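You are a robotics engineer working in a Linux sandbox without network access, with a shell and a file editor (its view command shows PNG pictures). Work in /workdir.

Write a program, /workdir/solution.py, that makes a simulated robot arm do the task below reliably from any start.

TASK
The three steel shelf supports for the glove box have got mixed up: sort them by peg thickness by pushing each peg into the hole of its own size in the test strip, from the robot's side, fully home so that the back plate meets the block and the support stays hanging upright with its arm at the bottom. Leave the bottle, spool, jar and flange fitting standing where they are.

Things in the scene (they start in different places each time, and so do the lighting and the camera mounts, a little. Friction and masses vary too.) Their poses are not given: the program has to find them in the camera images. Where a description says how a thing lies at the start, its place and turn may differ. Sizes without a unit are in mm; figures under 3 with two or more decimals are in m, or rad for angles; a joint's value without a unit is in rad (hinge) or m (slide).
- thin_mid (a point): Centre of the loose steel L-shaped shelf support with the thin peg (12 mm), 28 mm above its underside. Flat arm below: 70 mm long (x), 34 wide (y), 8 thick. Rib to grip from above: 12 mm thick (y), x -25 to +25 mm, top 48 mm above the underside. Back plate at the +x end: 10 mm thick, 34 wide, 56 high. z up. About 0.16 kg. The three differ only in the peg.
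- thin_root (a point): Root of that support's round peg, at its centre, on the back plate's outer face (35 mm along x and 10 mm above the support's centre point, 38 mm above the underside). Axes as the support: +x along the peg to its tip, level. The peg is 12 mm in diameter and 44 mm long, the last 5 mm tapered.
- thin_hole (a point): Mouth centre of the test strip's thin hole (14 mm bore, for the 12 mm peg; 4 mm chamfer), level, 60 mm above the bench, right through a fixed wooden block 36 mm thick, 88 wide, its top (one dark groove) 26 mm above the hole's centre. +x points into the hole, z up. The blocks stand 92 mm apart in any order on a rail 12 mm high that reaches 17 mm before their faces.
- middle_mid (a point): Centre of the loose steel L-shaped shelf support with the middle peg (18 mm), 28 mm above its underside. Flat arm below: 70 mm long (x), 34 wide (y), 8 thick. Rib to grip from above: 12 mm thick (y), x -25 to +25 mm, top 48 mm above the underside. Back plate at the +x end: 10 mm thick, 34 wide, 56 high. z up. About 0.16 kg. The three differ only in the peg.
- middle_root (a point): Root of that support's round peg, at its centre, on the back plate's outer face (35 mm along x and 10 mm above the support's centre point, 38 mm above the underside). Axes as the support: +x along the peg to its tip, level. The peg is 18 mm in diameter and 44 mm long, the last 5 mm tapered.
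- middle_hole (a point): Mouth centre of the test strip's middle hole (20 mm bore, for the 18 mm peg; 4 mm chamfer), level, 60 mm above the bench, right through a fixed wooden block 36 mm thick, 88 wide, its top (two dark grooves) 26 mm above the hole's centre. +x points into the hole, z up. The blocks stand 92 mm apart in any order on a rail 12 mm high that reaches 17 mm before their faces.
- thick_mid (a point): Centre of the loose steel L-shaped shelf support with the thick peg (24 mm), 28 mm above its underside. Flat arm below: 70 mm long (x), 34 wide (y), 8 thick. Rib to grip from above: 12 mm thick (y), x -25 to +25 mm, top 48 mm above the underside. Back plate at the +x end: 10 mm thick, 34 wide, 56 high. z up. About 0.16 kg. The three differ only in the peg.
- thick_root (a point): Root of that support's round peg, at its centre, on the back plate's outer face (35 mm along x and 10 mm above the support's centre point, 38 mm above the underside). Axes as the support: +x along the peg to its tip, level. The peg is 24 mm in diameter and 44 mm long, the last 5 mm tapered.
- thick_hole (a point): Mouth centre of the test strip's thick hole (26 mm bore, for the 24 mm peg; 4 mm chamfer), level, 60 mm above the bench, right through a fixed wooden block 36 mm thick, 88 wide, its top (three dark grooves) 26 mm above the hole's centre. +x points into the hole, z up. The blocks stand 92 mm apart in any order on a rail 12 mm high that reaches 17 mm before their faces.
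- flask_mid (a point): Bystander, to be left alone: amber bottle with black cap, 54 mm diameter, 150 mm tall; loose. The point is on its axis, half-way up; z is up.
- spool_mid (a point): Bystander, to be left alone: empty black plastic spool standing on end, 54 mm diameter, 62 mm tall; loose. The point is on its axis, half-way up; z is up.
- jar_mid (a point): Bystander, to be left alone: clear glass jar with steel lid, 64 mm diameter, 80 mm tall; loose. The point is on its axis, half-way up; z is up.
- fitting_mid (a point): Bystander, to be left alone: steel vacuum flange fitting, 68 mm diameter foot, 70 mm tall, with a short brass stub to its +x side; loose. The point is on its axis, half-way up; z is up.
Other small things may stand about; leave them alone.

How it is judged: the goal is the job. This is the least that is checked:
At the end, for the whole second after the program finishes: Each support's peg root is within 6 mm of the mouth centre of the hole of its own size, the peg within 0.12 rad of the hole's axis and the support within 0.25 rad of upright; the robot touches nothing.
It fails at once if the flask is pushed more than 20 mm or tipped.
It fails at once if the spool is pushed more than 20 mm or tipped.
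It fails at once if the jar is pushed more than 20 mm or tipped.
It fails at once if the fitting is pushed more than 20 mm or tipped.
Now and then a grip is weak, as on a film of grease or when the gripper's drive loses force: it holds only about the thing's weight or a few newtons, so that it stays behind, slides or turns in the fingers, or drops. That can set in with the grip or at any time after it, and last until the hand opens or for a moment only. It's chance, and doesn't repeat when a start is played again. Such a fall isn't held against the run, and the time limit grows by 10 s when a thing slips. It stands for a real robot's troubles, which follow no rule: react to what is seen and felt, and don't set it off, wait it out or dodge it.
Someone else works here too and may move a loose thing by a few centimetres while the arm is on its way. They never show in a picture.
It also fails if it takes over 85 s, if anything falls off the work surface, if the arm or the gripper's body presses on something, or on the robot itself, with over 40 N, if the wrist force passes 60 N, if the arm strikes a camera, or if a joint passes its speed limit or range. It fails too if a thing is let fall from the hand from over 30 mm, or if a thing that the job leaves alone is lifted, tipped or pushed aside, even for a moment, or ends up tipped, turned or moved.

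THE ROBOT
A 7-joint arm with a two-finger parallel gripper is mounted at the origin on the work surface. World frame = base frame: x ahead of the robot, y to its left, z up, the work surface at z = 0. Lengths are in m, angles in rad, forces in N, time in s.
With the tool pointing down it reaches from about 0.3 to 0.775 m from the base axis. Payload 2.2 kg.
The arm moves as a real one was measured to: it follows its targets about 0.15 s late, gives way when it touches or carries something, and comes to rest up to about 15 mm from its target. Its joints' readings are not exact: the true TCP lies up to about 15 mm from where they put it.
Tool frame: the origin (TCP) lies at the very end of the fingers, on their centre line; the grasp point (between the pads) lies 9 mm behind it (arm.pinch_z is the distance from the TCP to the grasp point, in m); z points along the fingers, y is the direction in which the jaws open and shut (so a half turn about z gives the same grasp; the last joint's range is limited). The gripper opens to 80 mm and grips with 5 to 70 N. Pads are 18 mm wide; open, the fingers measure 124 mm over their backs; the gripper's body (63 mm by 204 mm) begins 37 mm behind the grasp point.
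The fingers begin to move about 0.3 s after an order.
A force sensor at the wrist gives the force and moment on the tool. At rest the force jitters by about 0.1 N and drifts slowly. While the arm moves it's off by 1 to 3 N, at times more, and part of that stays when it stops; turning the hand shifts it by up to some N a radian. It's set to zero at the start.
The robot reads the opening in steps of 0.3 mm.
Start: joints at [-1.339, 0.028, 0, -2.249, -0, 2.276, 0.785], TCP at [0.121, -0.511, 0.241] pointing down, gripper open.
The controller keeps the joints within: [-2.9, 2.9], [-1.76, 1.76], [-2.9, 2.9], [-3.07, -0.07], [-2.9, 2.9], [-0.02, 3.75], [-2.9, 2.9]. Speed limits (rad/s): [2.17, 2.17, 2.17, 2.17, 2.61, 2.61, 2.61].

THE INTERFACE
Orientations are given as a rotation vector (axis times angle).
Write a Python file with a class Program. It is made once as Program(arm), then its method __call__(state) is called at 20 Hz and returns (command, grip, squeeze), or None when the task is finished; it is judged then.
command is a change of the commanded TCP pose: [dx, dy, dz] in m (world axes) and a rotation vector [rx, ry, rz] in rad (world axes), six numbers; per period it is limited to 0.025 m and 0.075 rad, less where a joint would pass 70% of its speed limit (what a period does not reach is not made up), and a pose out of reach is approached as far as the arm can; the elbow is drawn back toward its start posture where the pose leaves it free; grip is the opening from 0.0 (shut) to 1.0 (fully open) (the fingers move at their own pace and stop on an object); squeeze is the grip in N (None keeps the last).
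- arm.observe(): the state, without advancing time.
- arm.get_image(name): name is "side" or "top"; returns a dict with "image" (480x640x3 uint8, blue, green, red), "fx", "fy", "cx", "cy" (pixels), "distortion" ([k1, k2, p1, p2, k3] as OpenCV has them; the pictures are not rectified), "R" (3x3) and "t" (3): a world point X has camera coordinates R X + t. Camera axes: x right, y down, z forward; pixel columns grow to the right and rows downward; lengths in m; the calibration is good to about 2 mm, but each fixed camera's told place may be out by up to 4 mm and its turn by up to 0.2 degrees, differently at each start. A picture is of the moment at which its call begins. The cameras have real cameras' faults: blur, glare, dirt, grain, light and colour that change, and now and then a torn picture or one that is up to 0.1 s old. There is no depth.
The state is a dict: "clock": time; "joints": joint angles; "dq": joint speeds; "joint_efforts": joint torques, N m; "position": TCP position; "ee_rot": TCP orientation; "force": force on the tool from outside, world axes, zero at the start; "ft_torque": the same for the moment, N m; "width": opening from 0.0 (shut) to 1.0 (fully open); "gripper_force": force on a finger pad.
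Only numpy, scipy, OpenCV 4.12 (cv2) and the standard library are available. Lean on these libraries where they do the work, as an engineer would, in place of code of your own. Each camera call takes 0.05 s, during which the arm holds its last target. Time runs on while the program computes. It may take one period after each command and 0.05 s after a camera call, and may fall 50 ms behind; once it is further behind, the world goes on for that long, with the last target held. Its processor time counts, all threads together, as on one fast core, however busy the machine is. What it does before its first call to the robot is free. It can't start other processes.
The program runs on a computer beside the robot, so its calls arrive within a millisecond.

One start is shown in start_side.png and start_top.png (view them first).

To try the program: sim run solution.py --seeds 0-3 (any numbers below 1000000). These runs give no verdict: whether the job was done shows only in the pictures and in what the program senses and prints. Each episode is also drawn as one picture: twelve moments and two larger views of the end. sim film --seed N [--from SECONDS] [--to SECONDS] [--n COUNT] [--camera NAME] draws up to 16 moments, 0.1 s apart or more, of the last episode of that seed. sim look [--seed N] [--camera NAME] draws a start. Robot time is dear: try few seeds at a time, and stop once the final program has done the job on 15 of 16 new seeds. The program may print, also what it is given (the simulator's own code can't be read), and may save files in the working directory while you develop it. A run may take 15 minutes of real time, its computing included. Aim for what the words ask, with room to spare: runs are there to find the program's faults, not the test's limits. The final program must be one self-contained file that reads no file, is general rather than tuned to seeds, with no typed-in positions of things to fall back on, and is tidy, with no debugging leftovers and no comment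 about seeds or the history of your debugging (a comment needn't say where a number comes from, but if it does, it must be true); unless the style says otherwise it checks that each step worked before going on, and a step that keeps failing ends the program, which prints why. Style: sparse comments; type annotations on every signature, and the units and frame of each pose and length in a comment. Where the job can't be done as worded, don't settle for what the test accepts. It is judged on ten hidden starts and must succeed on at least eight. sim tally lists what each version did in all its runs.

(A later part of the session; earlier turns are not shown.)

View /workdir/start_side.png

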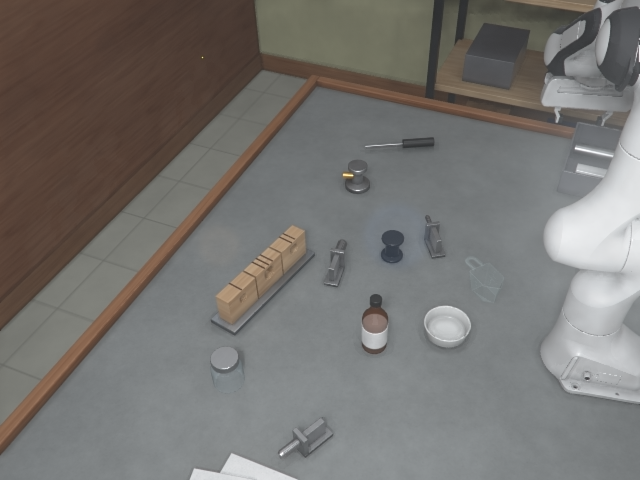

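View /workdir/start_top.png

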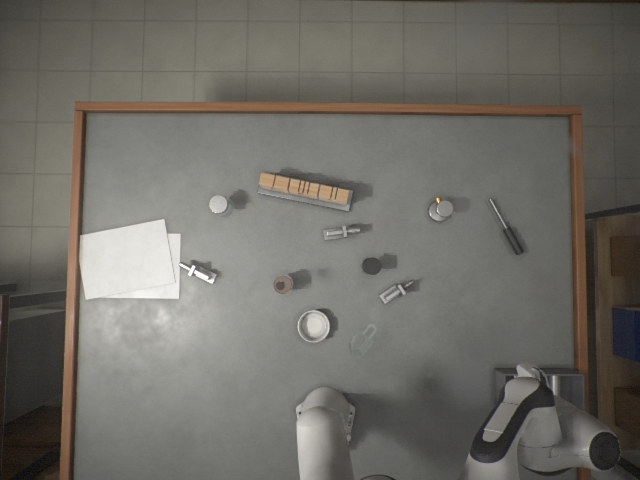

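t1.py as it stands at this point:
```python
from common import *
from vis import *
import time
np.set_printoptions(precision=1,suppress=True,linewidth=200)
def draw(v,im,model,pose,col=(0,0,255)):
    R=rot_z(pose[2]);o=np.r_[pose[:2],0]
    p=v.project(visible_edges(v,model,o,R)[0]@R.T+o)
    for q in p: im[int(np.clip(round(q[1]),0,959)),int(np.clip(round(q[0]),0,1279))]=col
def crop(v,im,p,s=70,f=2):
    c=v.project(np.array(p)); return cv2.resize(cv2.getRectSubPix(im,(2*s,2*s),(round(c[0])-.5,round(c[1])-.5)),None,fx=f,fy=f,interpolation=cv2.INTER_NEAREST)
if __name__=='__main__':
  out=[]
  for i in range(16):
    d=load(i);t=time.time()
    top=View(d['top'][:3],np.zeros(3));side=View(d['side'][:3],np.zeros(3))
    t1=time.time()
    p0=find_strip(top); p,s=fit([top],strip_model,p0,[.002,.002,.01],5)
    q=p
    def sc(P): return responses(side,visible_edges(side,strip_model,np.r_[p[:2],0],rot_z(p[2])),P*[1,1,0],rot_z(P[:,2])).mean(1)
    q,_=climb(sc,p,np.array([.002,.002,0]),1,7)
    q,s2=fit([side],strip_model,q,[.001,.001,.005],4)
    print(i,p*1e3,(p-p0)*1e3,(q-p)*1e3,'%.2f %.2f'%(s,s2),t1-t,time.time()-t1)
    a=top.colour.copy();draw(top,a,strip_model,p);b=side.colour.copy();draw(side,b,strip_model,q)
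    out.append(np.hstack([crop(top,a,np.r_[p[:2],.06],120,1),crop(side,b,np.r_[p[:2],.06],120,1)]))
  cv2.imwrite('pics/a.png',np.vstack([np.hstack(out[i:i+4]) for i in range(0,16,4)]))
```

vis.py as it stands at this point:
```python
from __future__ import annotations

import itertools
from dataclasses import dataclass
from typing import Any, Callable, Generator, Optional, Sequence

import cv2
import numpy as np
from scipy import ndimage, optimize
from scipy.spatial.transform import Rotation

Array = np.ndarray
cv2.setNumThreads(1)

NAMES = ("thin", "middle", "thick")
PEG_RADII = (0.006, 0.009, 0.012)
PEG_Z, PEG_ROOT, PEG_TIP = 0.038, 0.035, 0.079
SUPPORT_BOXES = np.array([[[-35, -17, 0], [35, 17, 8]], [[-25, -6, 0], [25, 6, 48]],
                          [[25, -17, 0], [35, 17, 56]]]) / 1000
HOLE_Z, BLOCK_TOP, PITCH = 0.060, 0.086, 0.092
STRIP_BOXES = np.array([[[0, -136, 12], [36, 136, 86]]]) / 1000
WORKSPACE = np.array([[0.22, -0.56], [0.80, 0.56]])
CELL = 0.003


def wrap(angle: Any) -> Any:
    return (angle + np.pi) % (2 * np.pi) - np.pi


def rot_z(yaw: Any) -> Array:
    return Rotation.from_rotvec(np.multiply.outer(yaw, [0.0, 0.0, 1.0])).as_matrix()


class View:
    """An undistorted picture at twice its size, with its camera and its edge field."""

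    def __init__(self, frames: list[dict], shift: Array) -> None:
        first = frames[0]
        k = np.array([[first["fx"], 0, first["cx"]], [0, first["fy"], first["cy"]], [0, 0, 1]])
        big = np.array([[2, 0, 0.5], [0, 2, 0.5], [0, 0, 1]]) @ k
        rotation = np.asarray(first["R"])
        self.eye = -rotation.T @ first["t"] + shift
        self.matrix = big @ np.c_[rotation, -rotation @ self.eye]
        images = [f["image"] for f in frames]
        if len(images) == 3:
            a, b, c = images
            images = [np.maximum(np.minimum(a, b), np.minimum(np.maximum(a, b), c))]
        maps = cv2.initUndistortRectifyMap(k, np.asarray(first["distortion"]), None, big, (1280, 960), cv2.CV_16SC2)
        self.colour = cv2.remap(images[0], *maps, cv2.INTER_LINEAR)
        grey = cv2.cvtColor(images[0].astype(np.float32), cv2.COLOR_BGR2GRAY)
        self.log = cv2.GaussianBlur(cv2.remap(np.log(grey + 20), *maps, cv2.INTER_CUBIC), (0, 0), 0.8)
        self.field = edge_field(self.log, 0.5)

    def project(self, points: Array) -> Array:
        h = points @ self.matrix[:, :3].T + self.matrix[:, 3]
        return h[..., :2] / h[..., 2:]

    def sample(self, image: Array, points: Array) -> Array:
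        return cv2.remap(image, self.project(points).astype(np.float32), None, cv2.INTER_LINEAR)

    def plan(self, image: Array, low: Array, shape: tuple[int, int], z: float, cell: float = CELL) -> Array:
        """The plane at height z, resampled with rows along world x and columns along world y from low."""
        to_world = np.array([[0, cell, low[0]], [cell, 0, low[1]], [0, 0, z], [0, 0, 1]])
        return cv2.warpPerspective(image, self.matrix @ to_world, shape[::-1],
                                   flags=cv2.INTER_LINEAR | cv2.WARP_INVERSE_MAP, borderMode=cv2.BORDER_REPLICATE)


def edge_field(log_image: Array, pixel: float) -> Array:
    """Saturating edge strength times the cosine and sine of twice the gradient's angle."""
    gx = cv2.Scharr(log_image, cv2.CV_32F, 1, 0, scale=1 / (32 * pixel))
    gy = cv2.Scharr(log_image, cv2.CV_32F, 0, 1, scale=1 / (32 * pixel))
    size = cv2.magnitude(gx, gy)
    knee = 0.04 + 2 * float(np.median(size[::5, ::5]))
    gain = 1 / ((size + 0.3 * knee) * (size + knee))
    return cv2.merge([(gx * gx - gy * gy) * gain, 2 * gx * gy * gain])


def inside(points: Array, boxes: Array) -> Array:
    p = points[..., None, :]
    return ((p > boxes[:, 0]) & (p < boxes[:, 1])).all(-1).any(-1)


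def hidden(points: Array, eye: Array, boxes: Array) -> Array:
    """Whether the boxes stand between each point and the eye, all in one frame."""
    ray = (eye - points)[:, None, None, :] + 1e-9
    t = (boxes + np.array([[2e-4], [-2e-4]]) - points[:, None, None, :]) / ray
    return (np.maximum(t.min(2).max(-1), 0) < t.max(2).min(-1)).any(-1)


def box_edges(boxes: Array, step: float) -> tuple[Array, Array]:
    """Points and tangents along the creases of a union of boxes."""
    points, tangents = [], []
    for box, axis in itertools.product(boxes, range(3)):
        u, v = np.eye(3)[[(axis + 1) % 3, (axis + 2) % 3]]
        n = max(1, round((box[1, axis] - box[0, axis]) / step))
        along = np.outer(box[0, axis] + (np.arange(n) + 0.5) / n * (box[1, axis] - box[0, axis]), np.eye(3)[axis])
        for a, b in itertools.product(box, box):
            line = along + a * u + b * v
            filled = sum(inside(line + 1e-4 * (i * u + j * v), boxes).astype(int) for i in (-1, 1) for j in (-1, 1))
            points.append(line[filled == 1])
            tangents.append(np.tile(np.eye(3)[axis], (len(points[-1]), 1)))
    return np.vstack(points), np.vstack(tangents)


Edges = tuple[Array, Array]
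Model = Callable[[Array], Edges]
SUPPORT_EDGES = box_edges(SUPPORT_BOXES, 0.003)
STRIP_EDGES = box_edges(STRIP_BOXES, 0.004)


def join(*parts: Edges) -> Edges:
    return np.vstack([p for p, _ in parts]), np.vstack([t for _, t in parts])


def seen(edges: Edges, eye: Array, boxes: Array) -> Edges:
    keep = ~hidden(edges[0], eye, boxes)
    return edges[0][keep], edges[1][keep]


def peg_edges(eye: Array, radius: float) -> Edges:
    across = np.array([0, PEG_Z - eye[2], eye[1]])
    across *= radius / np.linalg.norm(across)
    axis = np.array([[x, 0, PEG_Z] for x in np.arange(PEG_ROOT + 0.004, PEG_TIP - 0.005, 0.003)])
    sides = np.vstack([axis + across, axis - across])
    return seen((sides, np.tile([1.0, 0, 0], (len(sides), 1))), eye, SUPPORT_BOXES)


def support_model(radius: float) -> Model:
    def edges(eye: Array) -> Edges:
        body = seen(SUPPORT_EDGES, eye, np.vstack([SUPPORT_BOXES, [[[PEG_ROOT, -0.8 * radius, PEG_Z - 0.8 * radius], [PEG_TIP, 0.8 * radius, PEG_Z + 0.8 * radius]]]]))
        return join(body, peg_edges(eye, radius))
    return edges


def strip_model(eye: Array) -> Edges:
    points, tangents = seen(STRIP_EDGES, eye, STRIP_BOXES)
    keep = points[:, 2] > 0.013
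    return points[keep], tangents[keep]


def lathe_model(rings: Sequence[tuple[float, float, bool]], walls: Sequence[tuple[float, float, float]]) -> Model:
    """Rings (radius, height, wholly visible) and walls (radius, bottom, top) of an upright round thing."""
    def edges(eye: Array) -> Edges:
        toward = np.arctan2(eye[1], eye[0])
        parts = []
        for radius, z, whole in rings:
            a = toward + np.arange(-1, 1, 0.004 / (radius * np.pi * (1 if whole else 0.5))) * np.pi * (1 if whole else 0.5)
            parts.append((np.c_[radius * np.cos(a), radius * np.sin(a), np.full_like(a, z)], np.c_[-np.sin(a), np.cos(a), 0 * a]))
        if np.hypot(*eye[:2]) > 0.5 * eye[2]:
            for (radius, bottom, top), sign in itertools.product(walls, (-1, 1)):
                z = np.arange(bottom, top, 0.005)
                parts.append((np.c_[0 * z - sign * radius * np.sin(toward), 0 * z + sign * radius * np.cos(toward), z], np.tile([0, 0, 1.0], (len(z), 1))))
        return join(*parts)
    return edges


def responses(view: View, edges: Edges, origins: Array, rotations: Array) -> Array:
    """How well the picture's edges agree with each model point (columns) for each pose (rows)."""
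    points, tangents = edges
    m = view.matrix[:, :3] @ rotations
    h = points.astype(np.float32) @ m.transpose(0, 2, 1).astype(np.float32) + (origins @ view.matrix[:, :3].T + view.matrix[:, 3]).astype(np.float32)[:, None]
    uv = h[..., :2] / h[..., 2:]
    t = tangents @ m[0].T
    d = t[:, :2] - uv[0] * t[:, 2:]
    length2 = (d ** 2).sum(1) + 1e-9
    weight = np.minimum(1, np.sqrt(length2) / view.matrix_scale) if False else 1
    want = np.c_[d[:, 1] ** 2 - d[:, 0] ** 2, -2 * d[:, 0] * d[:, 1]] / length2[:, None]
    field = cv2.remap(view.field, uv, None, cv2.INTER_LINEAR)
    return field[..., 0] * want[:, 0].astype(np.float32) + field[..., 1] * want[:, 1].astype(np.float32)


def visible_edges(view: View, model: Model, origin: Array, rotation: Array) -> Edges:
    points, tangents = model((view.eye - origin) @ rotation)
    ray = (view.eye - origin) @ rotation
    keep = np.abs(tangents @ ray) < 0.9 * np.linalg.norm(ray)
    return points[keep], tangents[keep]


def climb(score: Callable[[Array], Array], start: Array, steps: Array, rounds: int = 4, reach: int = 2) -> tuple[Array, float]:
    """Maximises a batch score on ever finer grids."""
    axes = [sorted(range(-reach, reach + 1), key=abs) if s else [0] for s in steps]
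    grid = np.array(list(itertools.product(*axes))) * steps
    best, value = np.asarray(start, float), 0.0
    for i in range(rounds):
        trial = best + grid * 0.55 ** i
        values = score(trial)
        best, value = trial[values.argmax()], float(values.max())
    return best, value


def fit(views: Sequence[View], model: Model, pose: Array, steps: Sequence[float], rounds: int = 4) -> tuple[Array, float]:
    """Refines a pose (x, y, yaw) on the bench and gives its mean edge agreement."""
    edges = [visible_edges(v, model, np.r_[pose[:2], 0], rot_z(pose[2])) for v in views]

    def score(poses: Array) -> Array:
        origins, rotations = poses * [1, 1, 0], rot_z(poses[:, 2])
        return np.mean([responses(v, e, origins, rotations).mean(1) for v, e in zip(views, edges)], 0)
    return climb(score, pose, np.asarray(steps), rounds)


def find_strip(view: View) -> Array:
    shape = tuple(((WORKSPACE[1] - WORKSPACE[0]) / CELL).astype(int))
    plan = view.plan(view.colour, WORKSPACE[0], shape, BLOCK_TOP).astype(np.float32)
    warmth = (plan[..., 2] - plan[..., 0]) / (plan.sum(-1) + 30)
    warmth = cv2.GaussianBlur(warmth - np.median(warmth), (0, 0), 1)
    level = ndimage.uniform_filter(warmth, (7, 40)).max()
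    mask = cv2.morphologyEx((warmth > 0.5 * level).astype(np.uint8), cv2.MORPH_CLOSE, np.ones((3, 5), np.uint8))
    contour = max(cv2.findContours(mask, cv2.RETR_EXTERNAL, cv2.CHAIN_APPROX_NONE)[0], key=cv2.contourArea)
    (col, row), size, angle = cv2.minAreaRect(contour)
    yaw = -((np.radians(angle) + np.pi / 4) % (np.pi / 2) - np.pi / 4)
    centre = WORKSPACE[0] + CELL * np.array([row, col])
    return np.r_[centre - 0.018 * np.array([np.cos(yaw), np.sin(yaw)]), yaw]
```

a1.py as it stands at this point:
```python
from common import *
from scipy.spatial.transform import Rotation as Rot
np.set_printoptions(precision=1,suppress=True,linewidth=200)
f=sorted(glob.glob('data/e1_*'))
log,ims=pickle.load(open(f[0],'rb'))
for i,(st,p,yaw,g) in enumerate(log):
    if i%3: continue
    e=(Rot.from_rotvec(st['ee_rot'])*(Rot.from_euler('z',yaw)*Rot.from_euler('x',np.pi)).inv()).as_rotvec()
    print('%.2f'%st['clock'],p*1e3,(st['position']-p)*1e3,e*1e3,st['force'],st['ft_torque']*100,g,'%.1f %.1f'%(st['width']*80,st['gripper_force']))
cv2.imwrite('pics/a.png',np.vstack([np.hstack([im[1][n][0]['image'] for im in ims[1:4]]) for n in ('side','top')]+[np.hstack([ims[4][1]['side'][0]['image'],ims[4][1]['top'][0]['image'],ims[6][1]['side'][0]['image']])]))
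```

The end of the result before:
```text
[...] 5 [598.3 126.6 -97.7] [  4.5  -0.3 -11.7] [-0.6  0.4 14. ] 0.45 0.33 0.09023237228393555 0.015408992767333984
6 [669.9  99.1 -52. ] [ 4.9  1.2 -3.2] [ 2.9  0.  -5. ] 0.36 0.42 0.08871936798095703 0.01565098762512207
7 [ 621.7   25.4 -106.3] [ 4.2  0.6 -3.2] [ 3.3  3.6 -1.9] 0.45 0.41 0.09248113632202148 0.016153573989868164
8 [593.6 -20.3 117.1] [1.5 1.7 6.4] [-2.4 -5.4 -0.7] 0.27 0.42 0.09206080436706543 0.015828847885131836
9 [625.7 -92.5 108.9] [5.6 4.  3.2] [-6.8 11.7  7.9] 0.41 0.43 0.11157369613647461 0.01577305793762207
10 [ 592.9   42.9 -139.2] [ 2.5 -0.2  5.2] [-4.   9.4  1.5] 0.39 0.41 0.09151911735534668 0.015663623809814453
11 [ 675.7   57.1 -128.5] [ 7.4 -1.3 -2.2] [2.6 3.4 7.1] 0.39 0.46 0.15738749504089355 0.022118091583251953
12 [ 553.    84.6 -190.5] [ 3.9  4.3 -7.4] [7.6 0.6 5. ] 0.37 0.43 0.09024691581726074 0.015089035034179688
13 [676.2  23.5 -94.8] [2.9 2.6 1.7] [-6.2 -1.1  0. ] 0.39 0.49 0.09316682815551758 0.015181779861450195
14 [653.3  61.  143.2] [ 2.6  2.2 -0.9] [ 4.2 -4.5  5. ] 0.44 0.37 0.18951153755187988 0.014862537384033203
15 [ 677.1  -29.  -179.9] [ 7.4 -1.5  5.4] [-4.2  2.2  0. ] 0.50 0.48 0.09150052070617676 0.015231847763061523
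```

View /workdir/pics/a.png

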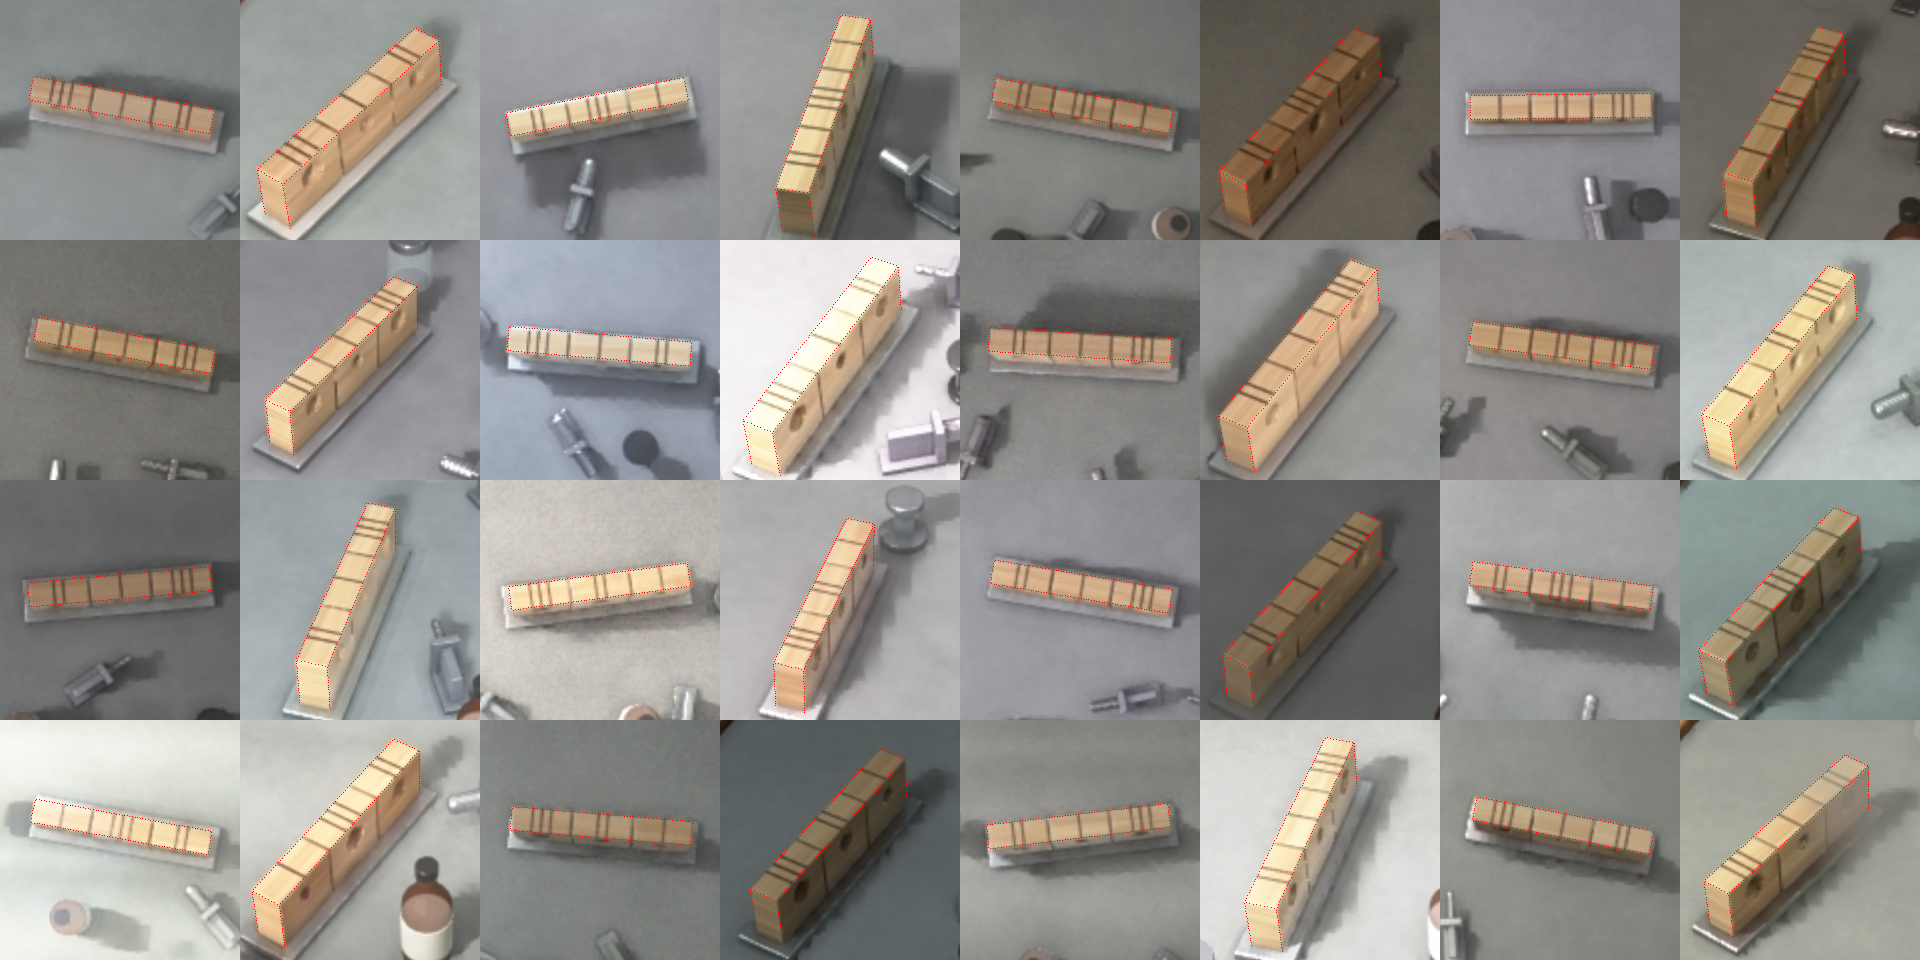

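```bash
cd /workdir; cat >> vis.py <<'E'


def groove_profile(view: View, strip: Array) -> Array:
    """Darkness along the strip's top, one value per mm from -150 to 150."""
    x, y = np.meshgrid(np.arange(7, 30, 2), np.arange(-150, 151), indexing="ij")
    local = np.dstack([x / 1000, y / 1000, np.full(x.shape, BLOCK_TOP)])
    profile = view.sample(view.log, local @ rot_z(strip[2]).T + np.r_[strip[:2], 0]).mean(0)
    return ndimage.grey_closing(profile, 15) - profile
E
cat > t2.py <<'E'
from t1 import *
V=[]
rows=[]
for i in range(16):
    d=load(i)
    top=View(d['top'][:3],np.zeros(3));side=View(d['side'][:3],np.zeros(3))
    p0=find_strip(top); p,s=fit([top],strip_model,p0,[.002,.002,.01],5)
    def sc(P): return responses(side,visible_edges(side,strip_model,np.r_[p[:2],0],rot_z(p[2])),P*[1,1,0],rot_z(P[:,2])).mean(1)
    q,_=climb(sc,p,np.array([.002,.002,0]),1,7)
    q,s2=fit([side],strip_model,q,[.001,.001,.005],4)
    from scipy.signal import find_peaks
    for v,pp in ((top,p),(side,q)):
        g=groove_profile(v,pp); k=find_peaks(g,height=g.max()*.25)[0]
        if i<6: print(k-150, g[k].round(2)*100)
# bystander close-ups
d=load(0)
side=View(d['side'][:3],np.zeros(3));top=View(d['top'][:3],np.zeros(3))
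def tri(a,b):
    X=cv2.triangulatePoints(top.matrix,side.matrix,np.array(a,float)*2+.5,np.array(b,float)*2+.5); return (X[:3]/X[3]).ravel()
print(tri((160+875/4,150+489/4),(180+885/4,180+(838-720)/4))*1e3)
E
python3 t2.py
```

```text
[-100  -86  -46   -1   46   77   91  105] [40. 37. 41. 33. 38. 37. 40. 38.]
[-100  -86  -46   -1   46   76   90  104] [44. 51. 39. 56. 43. 52. 56. 52.]
[-147  -93  -47  -15   -1   13   45   84   98] [16. 36. 18. 39. 38. 36. 37. 39. 38.]
[-92 -46 -14   0  14  46  84  98] [35. 35. 41. 44. 44. 44. 45. 50.]
[-148  -94  -47  -16   -2   12   45   83   97] [31. 35. 41. 30. 37. 34. 39. 33. 31.]
[-93 -46 -16  -2  12  45  83  97] [44. 33. 39. 44. 42. 29. 45. 43.]
[-142 -107  -93  -78  -46   -8    6   46   92] [13. 33. 41. 34. 44. 34. 41. 42. 37.]
[-107  -92  -78  -45   -7    7   48   93] [37. 40. 36. 27. 48. 44. 27. 49.]
[-108  -94  -80  -47   -2   45   83   97  148] [39. 41. 38. 52. 36. 43. 38. 38. 19.]
[-106  -92  -78  -45    0   47   85   99] [39. 43. 40. 29. 40. 30. 43. 45.]
[-99 -85 -45   0  46  77  92 105] [38. 37. 33. 39. 43. 35. 38. 34.]
[-99 -85 -45   0  47  78  91 106] [21. 25.  9. 27. 12. 22. 28. 26.]
[ 435.3 -161.   139.2]
```

```bash
cd /workdir; cat >> vis.py <<'E'


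def groove_fit(views: Sequence[View], strips: Sequence[Array]) -> tuple[tuple[int, ...], list[float]]:
    """The hole sizes from right to left, and each view's correction along the strip in m."""
    profiles = [groove_profile(v, s) for v, s in zip(views, strips)]
    slides = np.arange(-6, 6.1, 0.25)
    best = (-np.inf, (), [])
    for order in itertools.permutations(range(3)):
        lines = [92 * (i - 1) + 14 * (g - size / 2) for i, size in enumerate(order) for g in range(size + 1)] + [-46, 46]
        match = np.array([np.interp(np.add.outer(slides, lines), np.arange(-150, 151), p).mean(1) for p in profiles])
        best = max(best, (match.max(1).sum(), order, list(slides[match.argmax(1)] / 1000)))
    return best[1], best[2]


class Search:
    """Scores the level edges of a model at every place of a window on the bench."""
    PAD = 30

    def __init__(self, views: Sequence[View], low: Array, high: Array) -> None:
        self.views, self.low = views, low
        self.centre = np.r_[(low + high) / 2, 0]
        self.shape = tuple(((high - low) / CELL).astype(int))
        self.fields: dict[tuple[int, int], Sequence[Array]] = {}

    def field(self, index: int, z_mm: int) -> Sequence[Array]:
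        if (index, z_mm) not in self.fields:
            view = self.views[index]
            plan = view.plan(view.log, self.low - self.PAD * CELL, tuple(np.add(self.shape, 2 * self.PAD)), z_mm / 1000)
            self.fields[index, z_mm] = cv2.split(edge_field(plan, 1.0))
        return self.fields[index, z_mm]

    def scores(self, model: Model, yaw: float, stride: int) -> Array:
        total, rotation = np.zeros(self.shape, np.float32), rot_z(yaw)
        for index, view in enumerate(self.views):
            points, tangents = model((view.eye - self.centre) @ rotation)
            level = np.flatnonzero(tangents[:, 2] == 0)[::stride]
            points, tangents = points[level] @ rotation.T, tangents[level] @ rotation.T
            cells = np.rint(points[:, :2] / CELL).astype(int) + self.PAD
            for (row, col), z, (tx, ty, _) in zip(cells.tolist(), points[:, 2], tangents.tolist()):
                window = np.s_[row:row + self.shape[0], col:col + self.shape[1]]
                for layer, want in zip(self.field(index, 2 * round(z * 500)), (tx * tx - ty * ty, -2 * tx * ty)):
                    cv2.scaleAdd(layer[window], want / len(cells), total, total)
        return total / len(self.views)

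    def peaks(self, model: Model, yaws: Array, count: int, stride: int = 1) -> list[Array]:
        stack = np.array([self.scores(model, yaw, stride) for yaw in yaws])
        found = []
        for _ in range(count):
            k, row, col = np.unravel_index(stack.argmax(), stack.shape)
            found.append(np.r_[self.low + CELL * np.array([row, col]), yaws[k], stack[k, row, col]])
            stack[np.abs(wrap(yaws - yaws[k])) < 0.6, max(row - 8, 0):row + 9, max(col - 8, 0):col + 9] = -1
        return found


def locate_strip(frames: dict[str, list[dict]]) -> tuple[list[View], Array, tuple[int, ...], list[Array]]:
    top, side = views = [View(frames[name], np.zeros(3)) for name in ("top", "side")]
    a, _ = fit([top], strip_model, find_strip(top), [0.002, 0.002, 0.01], 5)
    b, _ = fit([side], strip_model, a, [0.002, 0.002, 0], 1, 8)
    b, _ = fit([side], strip_model, b, [0.001, 0.001, 0.005])
    order, slides = groove_fit(views, [a, b])
    a, b = (p + s * np.array([-np.sin(p[2]), np.cos(p[2]), 0]) for p, s in zip((a, b), slides))
    strip = (a + b) / 2
    shifts = [(strip - p) * [1, 1, 0] for p in (a, b)]
    for view, shift in zip(views, shifts):
        view.move(shift)
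    return views, strip, order, shifts
E
python3 - <<'E'
s=open('/workdir/vis.py').read()
s=s.replace("steps: Sequence[float], rounds: int = 4)","steps: Sequence[float], rounds: int = 4, reach: int = 2)").replace("np.asarray(steps), rounds)","np.asarray(steps), rounds, reach)")
s=s.replace("""    def project(self""","""    def move(self, shift: Array) -> None:
        self.eye = self.eye + shift
        self.matrix[:, 3] -= self.matrix[:, :3] @ shift

    def project(self""")
s=s.replace("    weight = np.minimum(1, np.sqrt(length2) / view.matrix_scale) if False else 1\n","")
open('/workdir/vis.py','w').write(s)
E
cat > t3.py <<'E'
from t1 import *
out=[]
for i in range(16):
    d=load(i)
    views,strip,order,sh=locate_strip({n:d[n][:3] for n in ('top','side')})
    t=time.time()
    S=Search(views,*WORKSPACE)
    m=support_model(.009)
    pk=S.peaks(m,np.arange(48)*np.pi/24,14,2); t1=time.time()
    r=[fit(views,m,p[:3],[.002,.002,.04],3)+(p[3],) for p in pk]
    r.sort(key=lambda a:-a[1]); ch=[];rej=[]
    for a in r:
        if all(np.hypot(*(a[0]-b[0])[:2])>.06 for b in ch): ch.append(a)
        else: rej.append(a)
    print(i,order,['%.2f/%.2f'%(a[1],a[2]) for a in ch[:5]],'rej',['%.2f'%a[1] for a in rej[:2]],'%.2f %.2f'%(t1-t,time.time()-t1))
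    row=[]
    for v in views:
        im=v.colour.copy()
        for a in ch[:3]: draw(v,im,m,a[0])
        row+=[crop(v,im,np.r_[a[0][:2]+.02*np.array([np.cos(a[0][2]),np.sin(a[0][2])]),.03],50 if v is views[0] else 75,1) for a in ch[:3]]
    out.append(np.hstack([cv2.resize(x,(160,160)) for x in row]))
cv2.imwrite('pics/a.png',np.vstack([np.hstack(out[i:i+2]) for i in range(0,16,2)]))
E
python3 t3.py
```

View /workdir/pics/a.png

```text
0 (1, 0, 2) ['0.39/0.34', '0.37/0.39', '0.34/0.30', '0.21/0.23', '0.19/0.22'] rej ['0.29', '0.25'] 0.49 0.10
1 (0, 2, 1) ['0.43/0.35', '0.41/0.40', '0.37/0.33', '0.26/0.27', '0.25/0.24'] rej ['0.34', '0.28'] 0.48 0.09
2 (0, 2, 1) ['0.37/0.38', '0.35/0.31', '0.31/0.29', '0.28/0.32', '0.20/0.23'] rej ['0.27', '0.23'] 0.48 0.09
3 (2, 1, 0) ['0.41/0.37', '0.39/0.32', '0.38/0.37', '0.30/0.25', '0.24/0.22'] rej ['0.28', '0.26'] 0.50 0.09
4 (2, 0, 1) ['0.37/0.36', '0.35/0.35', '0.34/0.34', '0.21/0.23', '0.20/0.24'] rej ['0.24', '0.23'] 0.47 0.09
5 (1, 0, 2) ['0.38/0.30', '0.32/0.29', '0.28/0.22', '0.24/0.22', '0.20/0.25'] rej ['0.28', '0.25'] 0.48 0.10
6 (2, 0, 1) ['0.37/0.32', '0.35/0.32', '0.34/0.29', '0.20/0.23', '0.18/0.22'] rej ['0.29', '0.27'] 0.48 0.09
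7 (2, 1, 0) ['0.41/0.36', '0.41/0.34', '0.34/0.29', '0.22/0.19', '0.19/0.23'] rej ['0.28', '0.26'] 0.47 0.10
8 (2, 0, 1) ['0.43/0.39', '0.43/0.43', '0.38/0.35', '0.23/0.25', '0.22/0.21'] rej ['0.32', '0.30'] 0.49 0.10
9 (0, 1, 2) ['0.31/0.32', '0.30/0.26', '0.29/0.30', '0.24/0.27', '0.21/0.20'] rej ['0.21', '0.20'] 0.52 0.10
10 (2, 0, 1) ['0.41/0.45', '0.39/0.32', '0.36/0.35', '0.28/0.28', '0.18/0.20'] rej ['0.25', '0.24'] 0.50 0.10
11 (0, 2, 1) ['0.40/0.36', '0.37/0.36', '0.34/0.37', '0.24/0.27', '0.23/0.25'] rej ['0.27', '0.26'] 0.53 0.10
12 (1, 2, 0) ['0.39/0.33', '0.37/0.35', '0.32/0.26', '0.23/0.17', '0.18/0.19'] rej ['0.25', '0.25'] 0.52 0.10
13 (0, 1, 2) ['0.43/0.36', '0.37/0.31', '0.37/0.34', '0.20/0.23', '0.19/0.21'] rej ['0.29', '0.25'] 0.52 0.10
14 (2, 0, 1) ['0.43/0.39', '0.33/0.30', '0.31/0.24', '0.24/0.25', '0.21/0.22'] rej ['0.22', '0.21'] 0.50 0.10
15 (1, 0, 2) ['0.50/0.46', '0.42/0.34', '0.32/0.28', '0.31/0.29', '0.25/0.23'] rej ['0.32', '0.28'] 0.50 0.10
```

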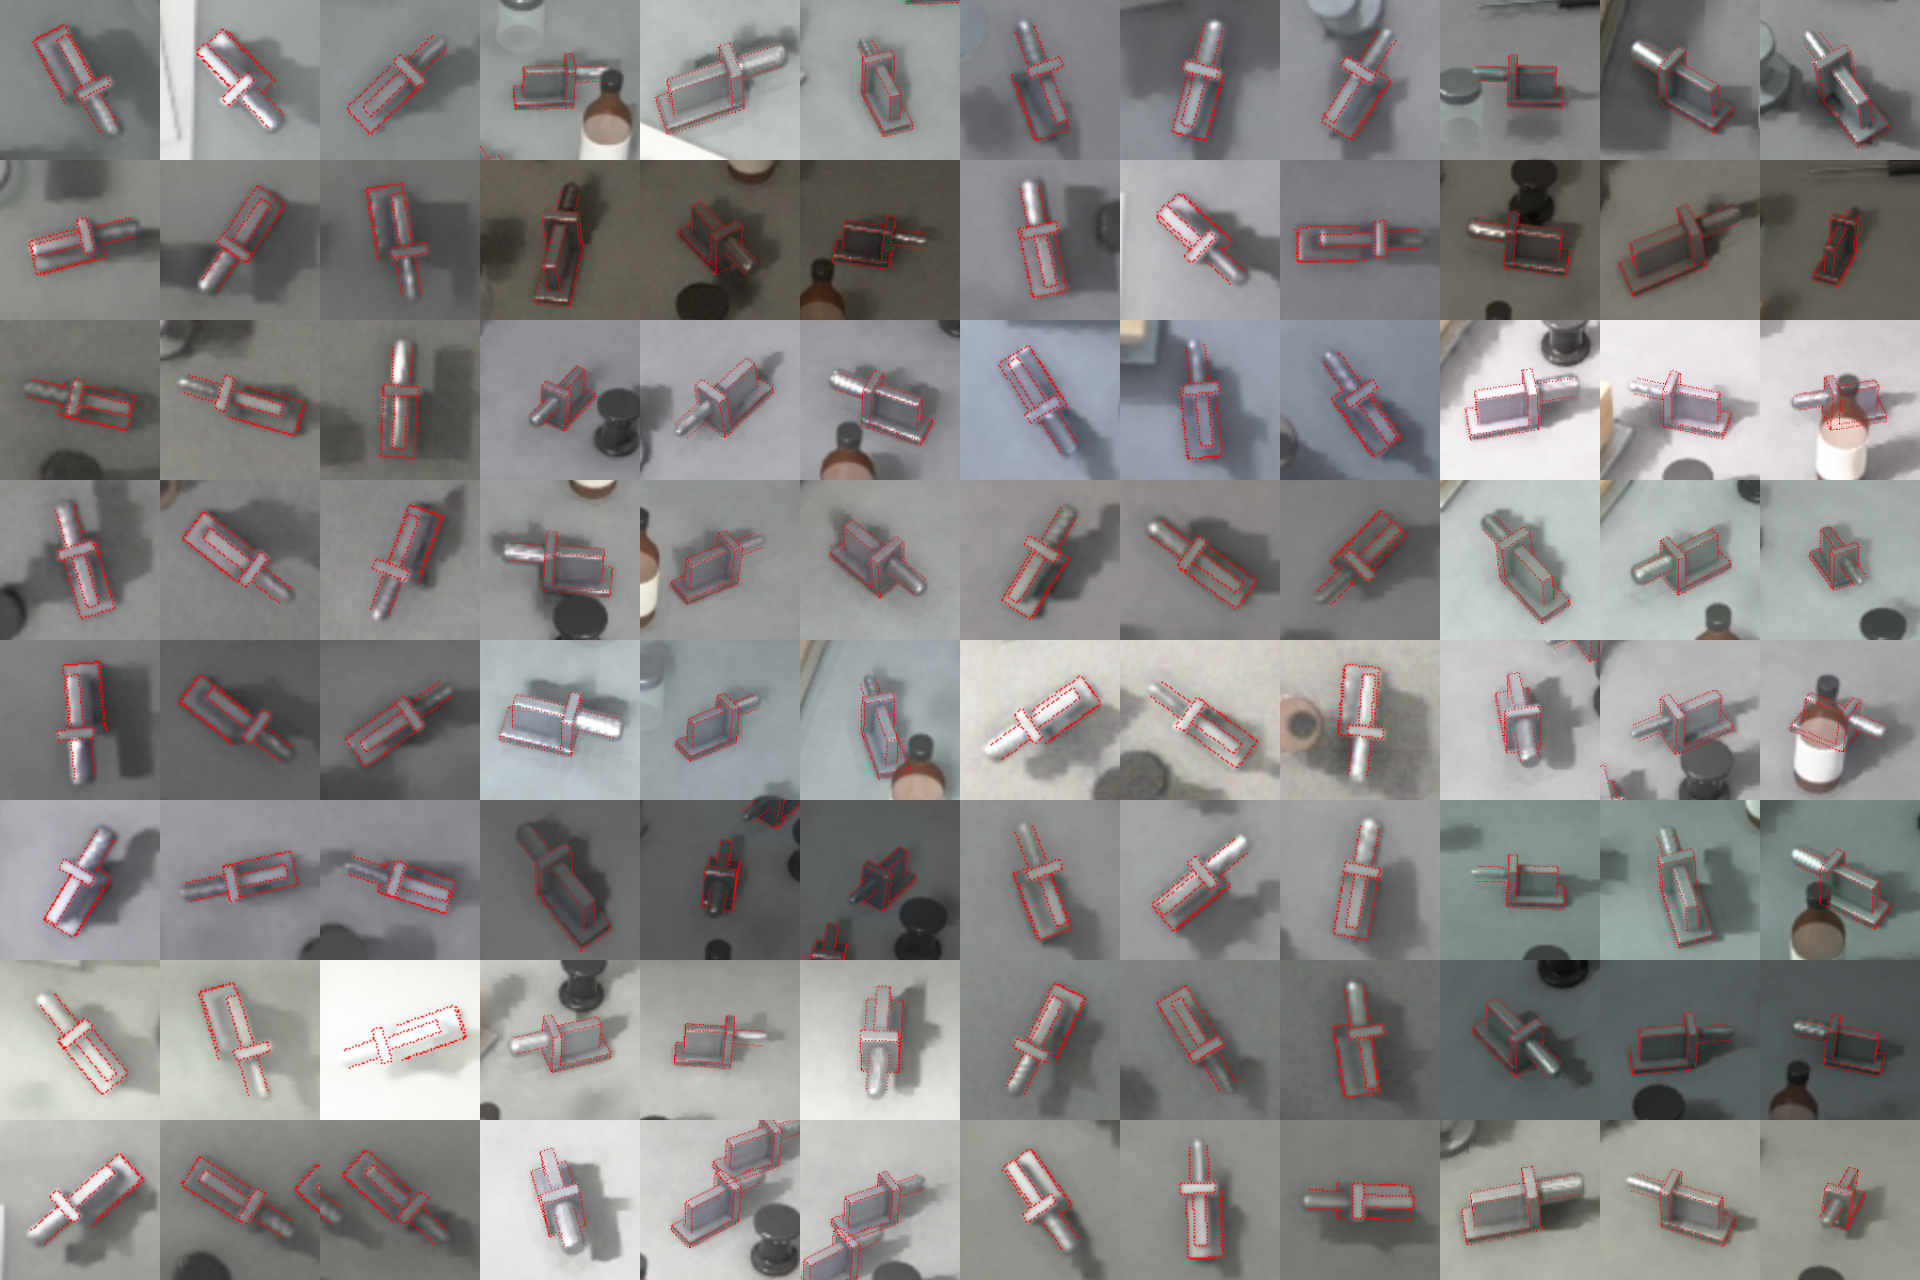

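```bash
cd /workdir; cat > t4.py <<'E'
from t1 import *
M={'bottle':lathe_model([(.013,.150,True),(.027,.075,False),(.027,.015,False)],[(.027,.005,.09),(.013,.135,.15)]),
'spool':lathe_model([(.027,.062,True),(.027,0,False)],[]),
'jar':lathe_model([(.031,.080,True),(.031,.070,False)],[(.032,0.005,.07)]),
'fitting':lathe_model([(.026,.070,True),(.034,0,False),(.034,.008,False)],[])}
res={k:[] for k in M}; out=[]
for i in range(16):
    d=load(i)
    views,strip,order,sh=locate_strip({n:d[n][:3] for n in ('top','side')})
    S=Search(views,*WORKSPACE); row=[]
    for k,m in M.items():
        pk=S.peaks(m,np.zeros(1),4)
        r=sorted([fit(views,m,p[:3],[.002,.002,0],3) for p in pk],key=lambda a:-a[1])
        print(k,(r[0][0][:2]*1e3).round(),'%.2f %.2f'%(r[0][1],r[1][1]),end=' | ')
        res[k].append((views,r[0][0]))
        v=views[1]; im=v.colour.copy(); draw(v,im,m,r[0][0]); row.append(crop(v,im,np.r_[r[0][0][:2],.075 if k=='bottle' else .04],75,1))
    print(); out.append(np.hstack(row))
cv2.imwrite('pics/a.png',np.vstack([np.hstack(out[i:i+3]) for i in range(0,15,3)]))
for k in M:
  for whole in (True,False):
    rs=np.arange(8,38)/1e3; zs=np.arange(0,156 if k=='bottle' else 86,2)/1e3
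    T=np.zeros((len(rs),len(zs)))
    for a,r in enumerate(rs):
      for vs,p in res[k]:
        for v in (vs if whole else vs[1:]):
          e=visible_edges(v,lathe_model([(r,0,whole)],[]),np.r_[p[:2],0],np.eye(3))
          T[a]+=responses(v,e,np.c_[np.tile(p[:2],(len(zs),1)),zs],np.tile(np.eye(3),(len(zs),1,1))).mean(1)/16/(1+whole)
    pk=np.argwhere((T==ndimage.maximum_filter(T,5))&(T>.2))
    print(k,whole,[(int(rs[a]*1e3),int(zs[b]*1e3),round(float(T[a,b]),2)) for a,b in pk])
E
python3 t4.py
```

View /workdir/pics/a.png

```text
bottle [ 436. -155.] 0.47 0.32 | spool [420. 108.] 0.61 0.39 | jar [ 434. -155.] 0.35 0.29 | fitting [644. 338.] 0.48 0.35 | 
bottle [379. 133.] 0.42 0.31 | spool [ 468. -168.] 0.62 0.44 | jar [ 608. -274.] 0.34 0.30 | fitting [640. 367.] 0.54 0.28 | 
bottle [ 469. -132.] 0.47 0.38 | spool [435. 119.] 0.62 0.36 | jar [ 613. -346.] 0.29 0.29 | fitting [ 624. -365.] 0.48 0.32 | 
bottle [391. 128.] 0.47 0.27 | spool [ 458. -165.] 0.57 0.39 | jar [ 687. -323.] 0.31 0.28 | fitting [639. 371.] 0.54 0.27 | 
bottle [424. 159.] 0.49 0.30 | spool [ 415. -170.] 0.59 0.37 | jar [422. 157.] 0.31 0.28 | fitting [697. 392.] 0.50 0.28 | 
bottle [ 377. -164.] 0.41 0.29 | spool [467.  68.] 0.67 0.37 | jar [ 610. -323.] 0.37 0.28 | fitting [661. 335.] 0.44 0.34 | 
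bottle [469. -90.] 0.46 0.30 | spool [396. 139.] 0.59 0.35 | jar [474. -94.] 0.30 0.26 | fitting [662. 341.] 0.50 0.30 | 
bottle [385. 153.] 0.49 0.37 | spool [ 449. -163.] 0.67 0.37 | jar [615. 380.] 0.32 0.30 | fitting [ 692. -301.] 0.48 0.28 | 
bottle [394. 121.] 0.45 0.31 | spool [ 405. -173.] 0.62 0.39 | jar [ 408. -169.] 0.30 0.28 | fitting [636. 392.] 0.51 0.28 | 
bottle [ 434. -140.] 0.43 0.26 | spool [416. 145.] 0.54 0.36 | jar [ 433. -140.] 0.29 0.28 | fitting [ 631. -308.] 0.42 0.34 | 
bottle [378. 158.] 0.49 0.30 | spool [ 361. -115.] 0.59 0.38 | jar [378. 157.] 0.32 0.29 | fitting [661. 357.] 0.46 0.31 | 
bottle [449. 143.] 0.46 0.34 | spool [ 411. -129.] 0.65 0.37 | jar [660. 326.] 0.33 0.30 | fitting [ 676. -294.] 0.54 0.31 | 
bottle [438. 161.] 0.45 0.31 | spool [ 448. -161.] 0.62 0.33 | jar [443. 159.] 0.28 0.25 | fitting [ 693. -341.] 0.42 0.26 | 
bottle [ 396. -134.] 0.46 0.30 | spool [459. 110.] 0.64 0.32 | jar [ 610. -321.] 0.26 0.25 | fitting [627. 311.] 0.46 0.31 | 
bottle [463. 117.] 0.42 0.26 | spool [374. -71.] 0.64 0.34 | jar [690. 288.] 0.35 0.25 | fitting [ 671. -301.] 0.45 0.30 | 
bottle [404. 126.] 0.45 0.29 | spool [ 400. -162.] 0.66 0.40 | jar [ 638. -353.] 0.34 0.31 | fitting [630. 318.] 0.51 0.32 | 
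bottle True [(12, 116, 0.24), (12, 136, 0.48), (12, 148, 0.61), (26, 72, 0.45), (27, 92, 0.35), (28, 6, 0.31), (28, 22, 0.38)]
bottle False [(11, 146, 0.39), (12, 136, 0.56), (26, 2, 0.66), (26, 72, 0.56), (27, 20, 0.76)]
spool True [(27, 60, 0.6), (28, 4, 0.52), (28, 24, 0.3)]
spool False [(14, 6, 0.26), (18, 14, 0.38), (19, 0, 0.25), (23, 18, 0.32), (26, 2, 0.78), (27, 60, 0.55)]
jar True [(29, 70, 0.31), (30, 80, 0.32)]
jar False [(25, 12, 0.24), (26, 66, 0.43), (27, 76, 0.37), (29, 6, 0.24), (30, 22, 0.24)]
fitting True [(26, 70, 0.47), (34, 0, 0.3), (34, 10, 0.35)]
fitting False [(14, 16, 0.24), (22, 62, 0.52), (33, 8, 0.6), (34, 0, 0.62)]
```

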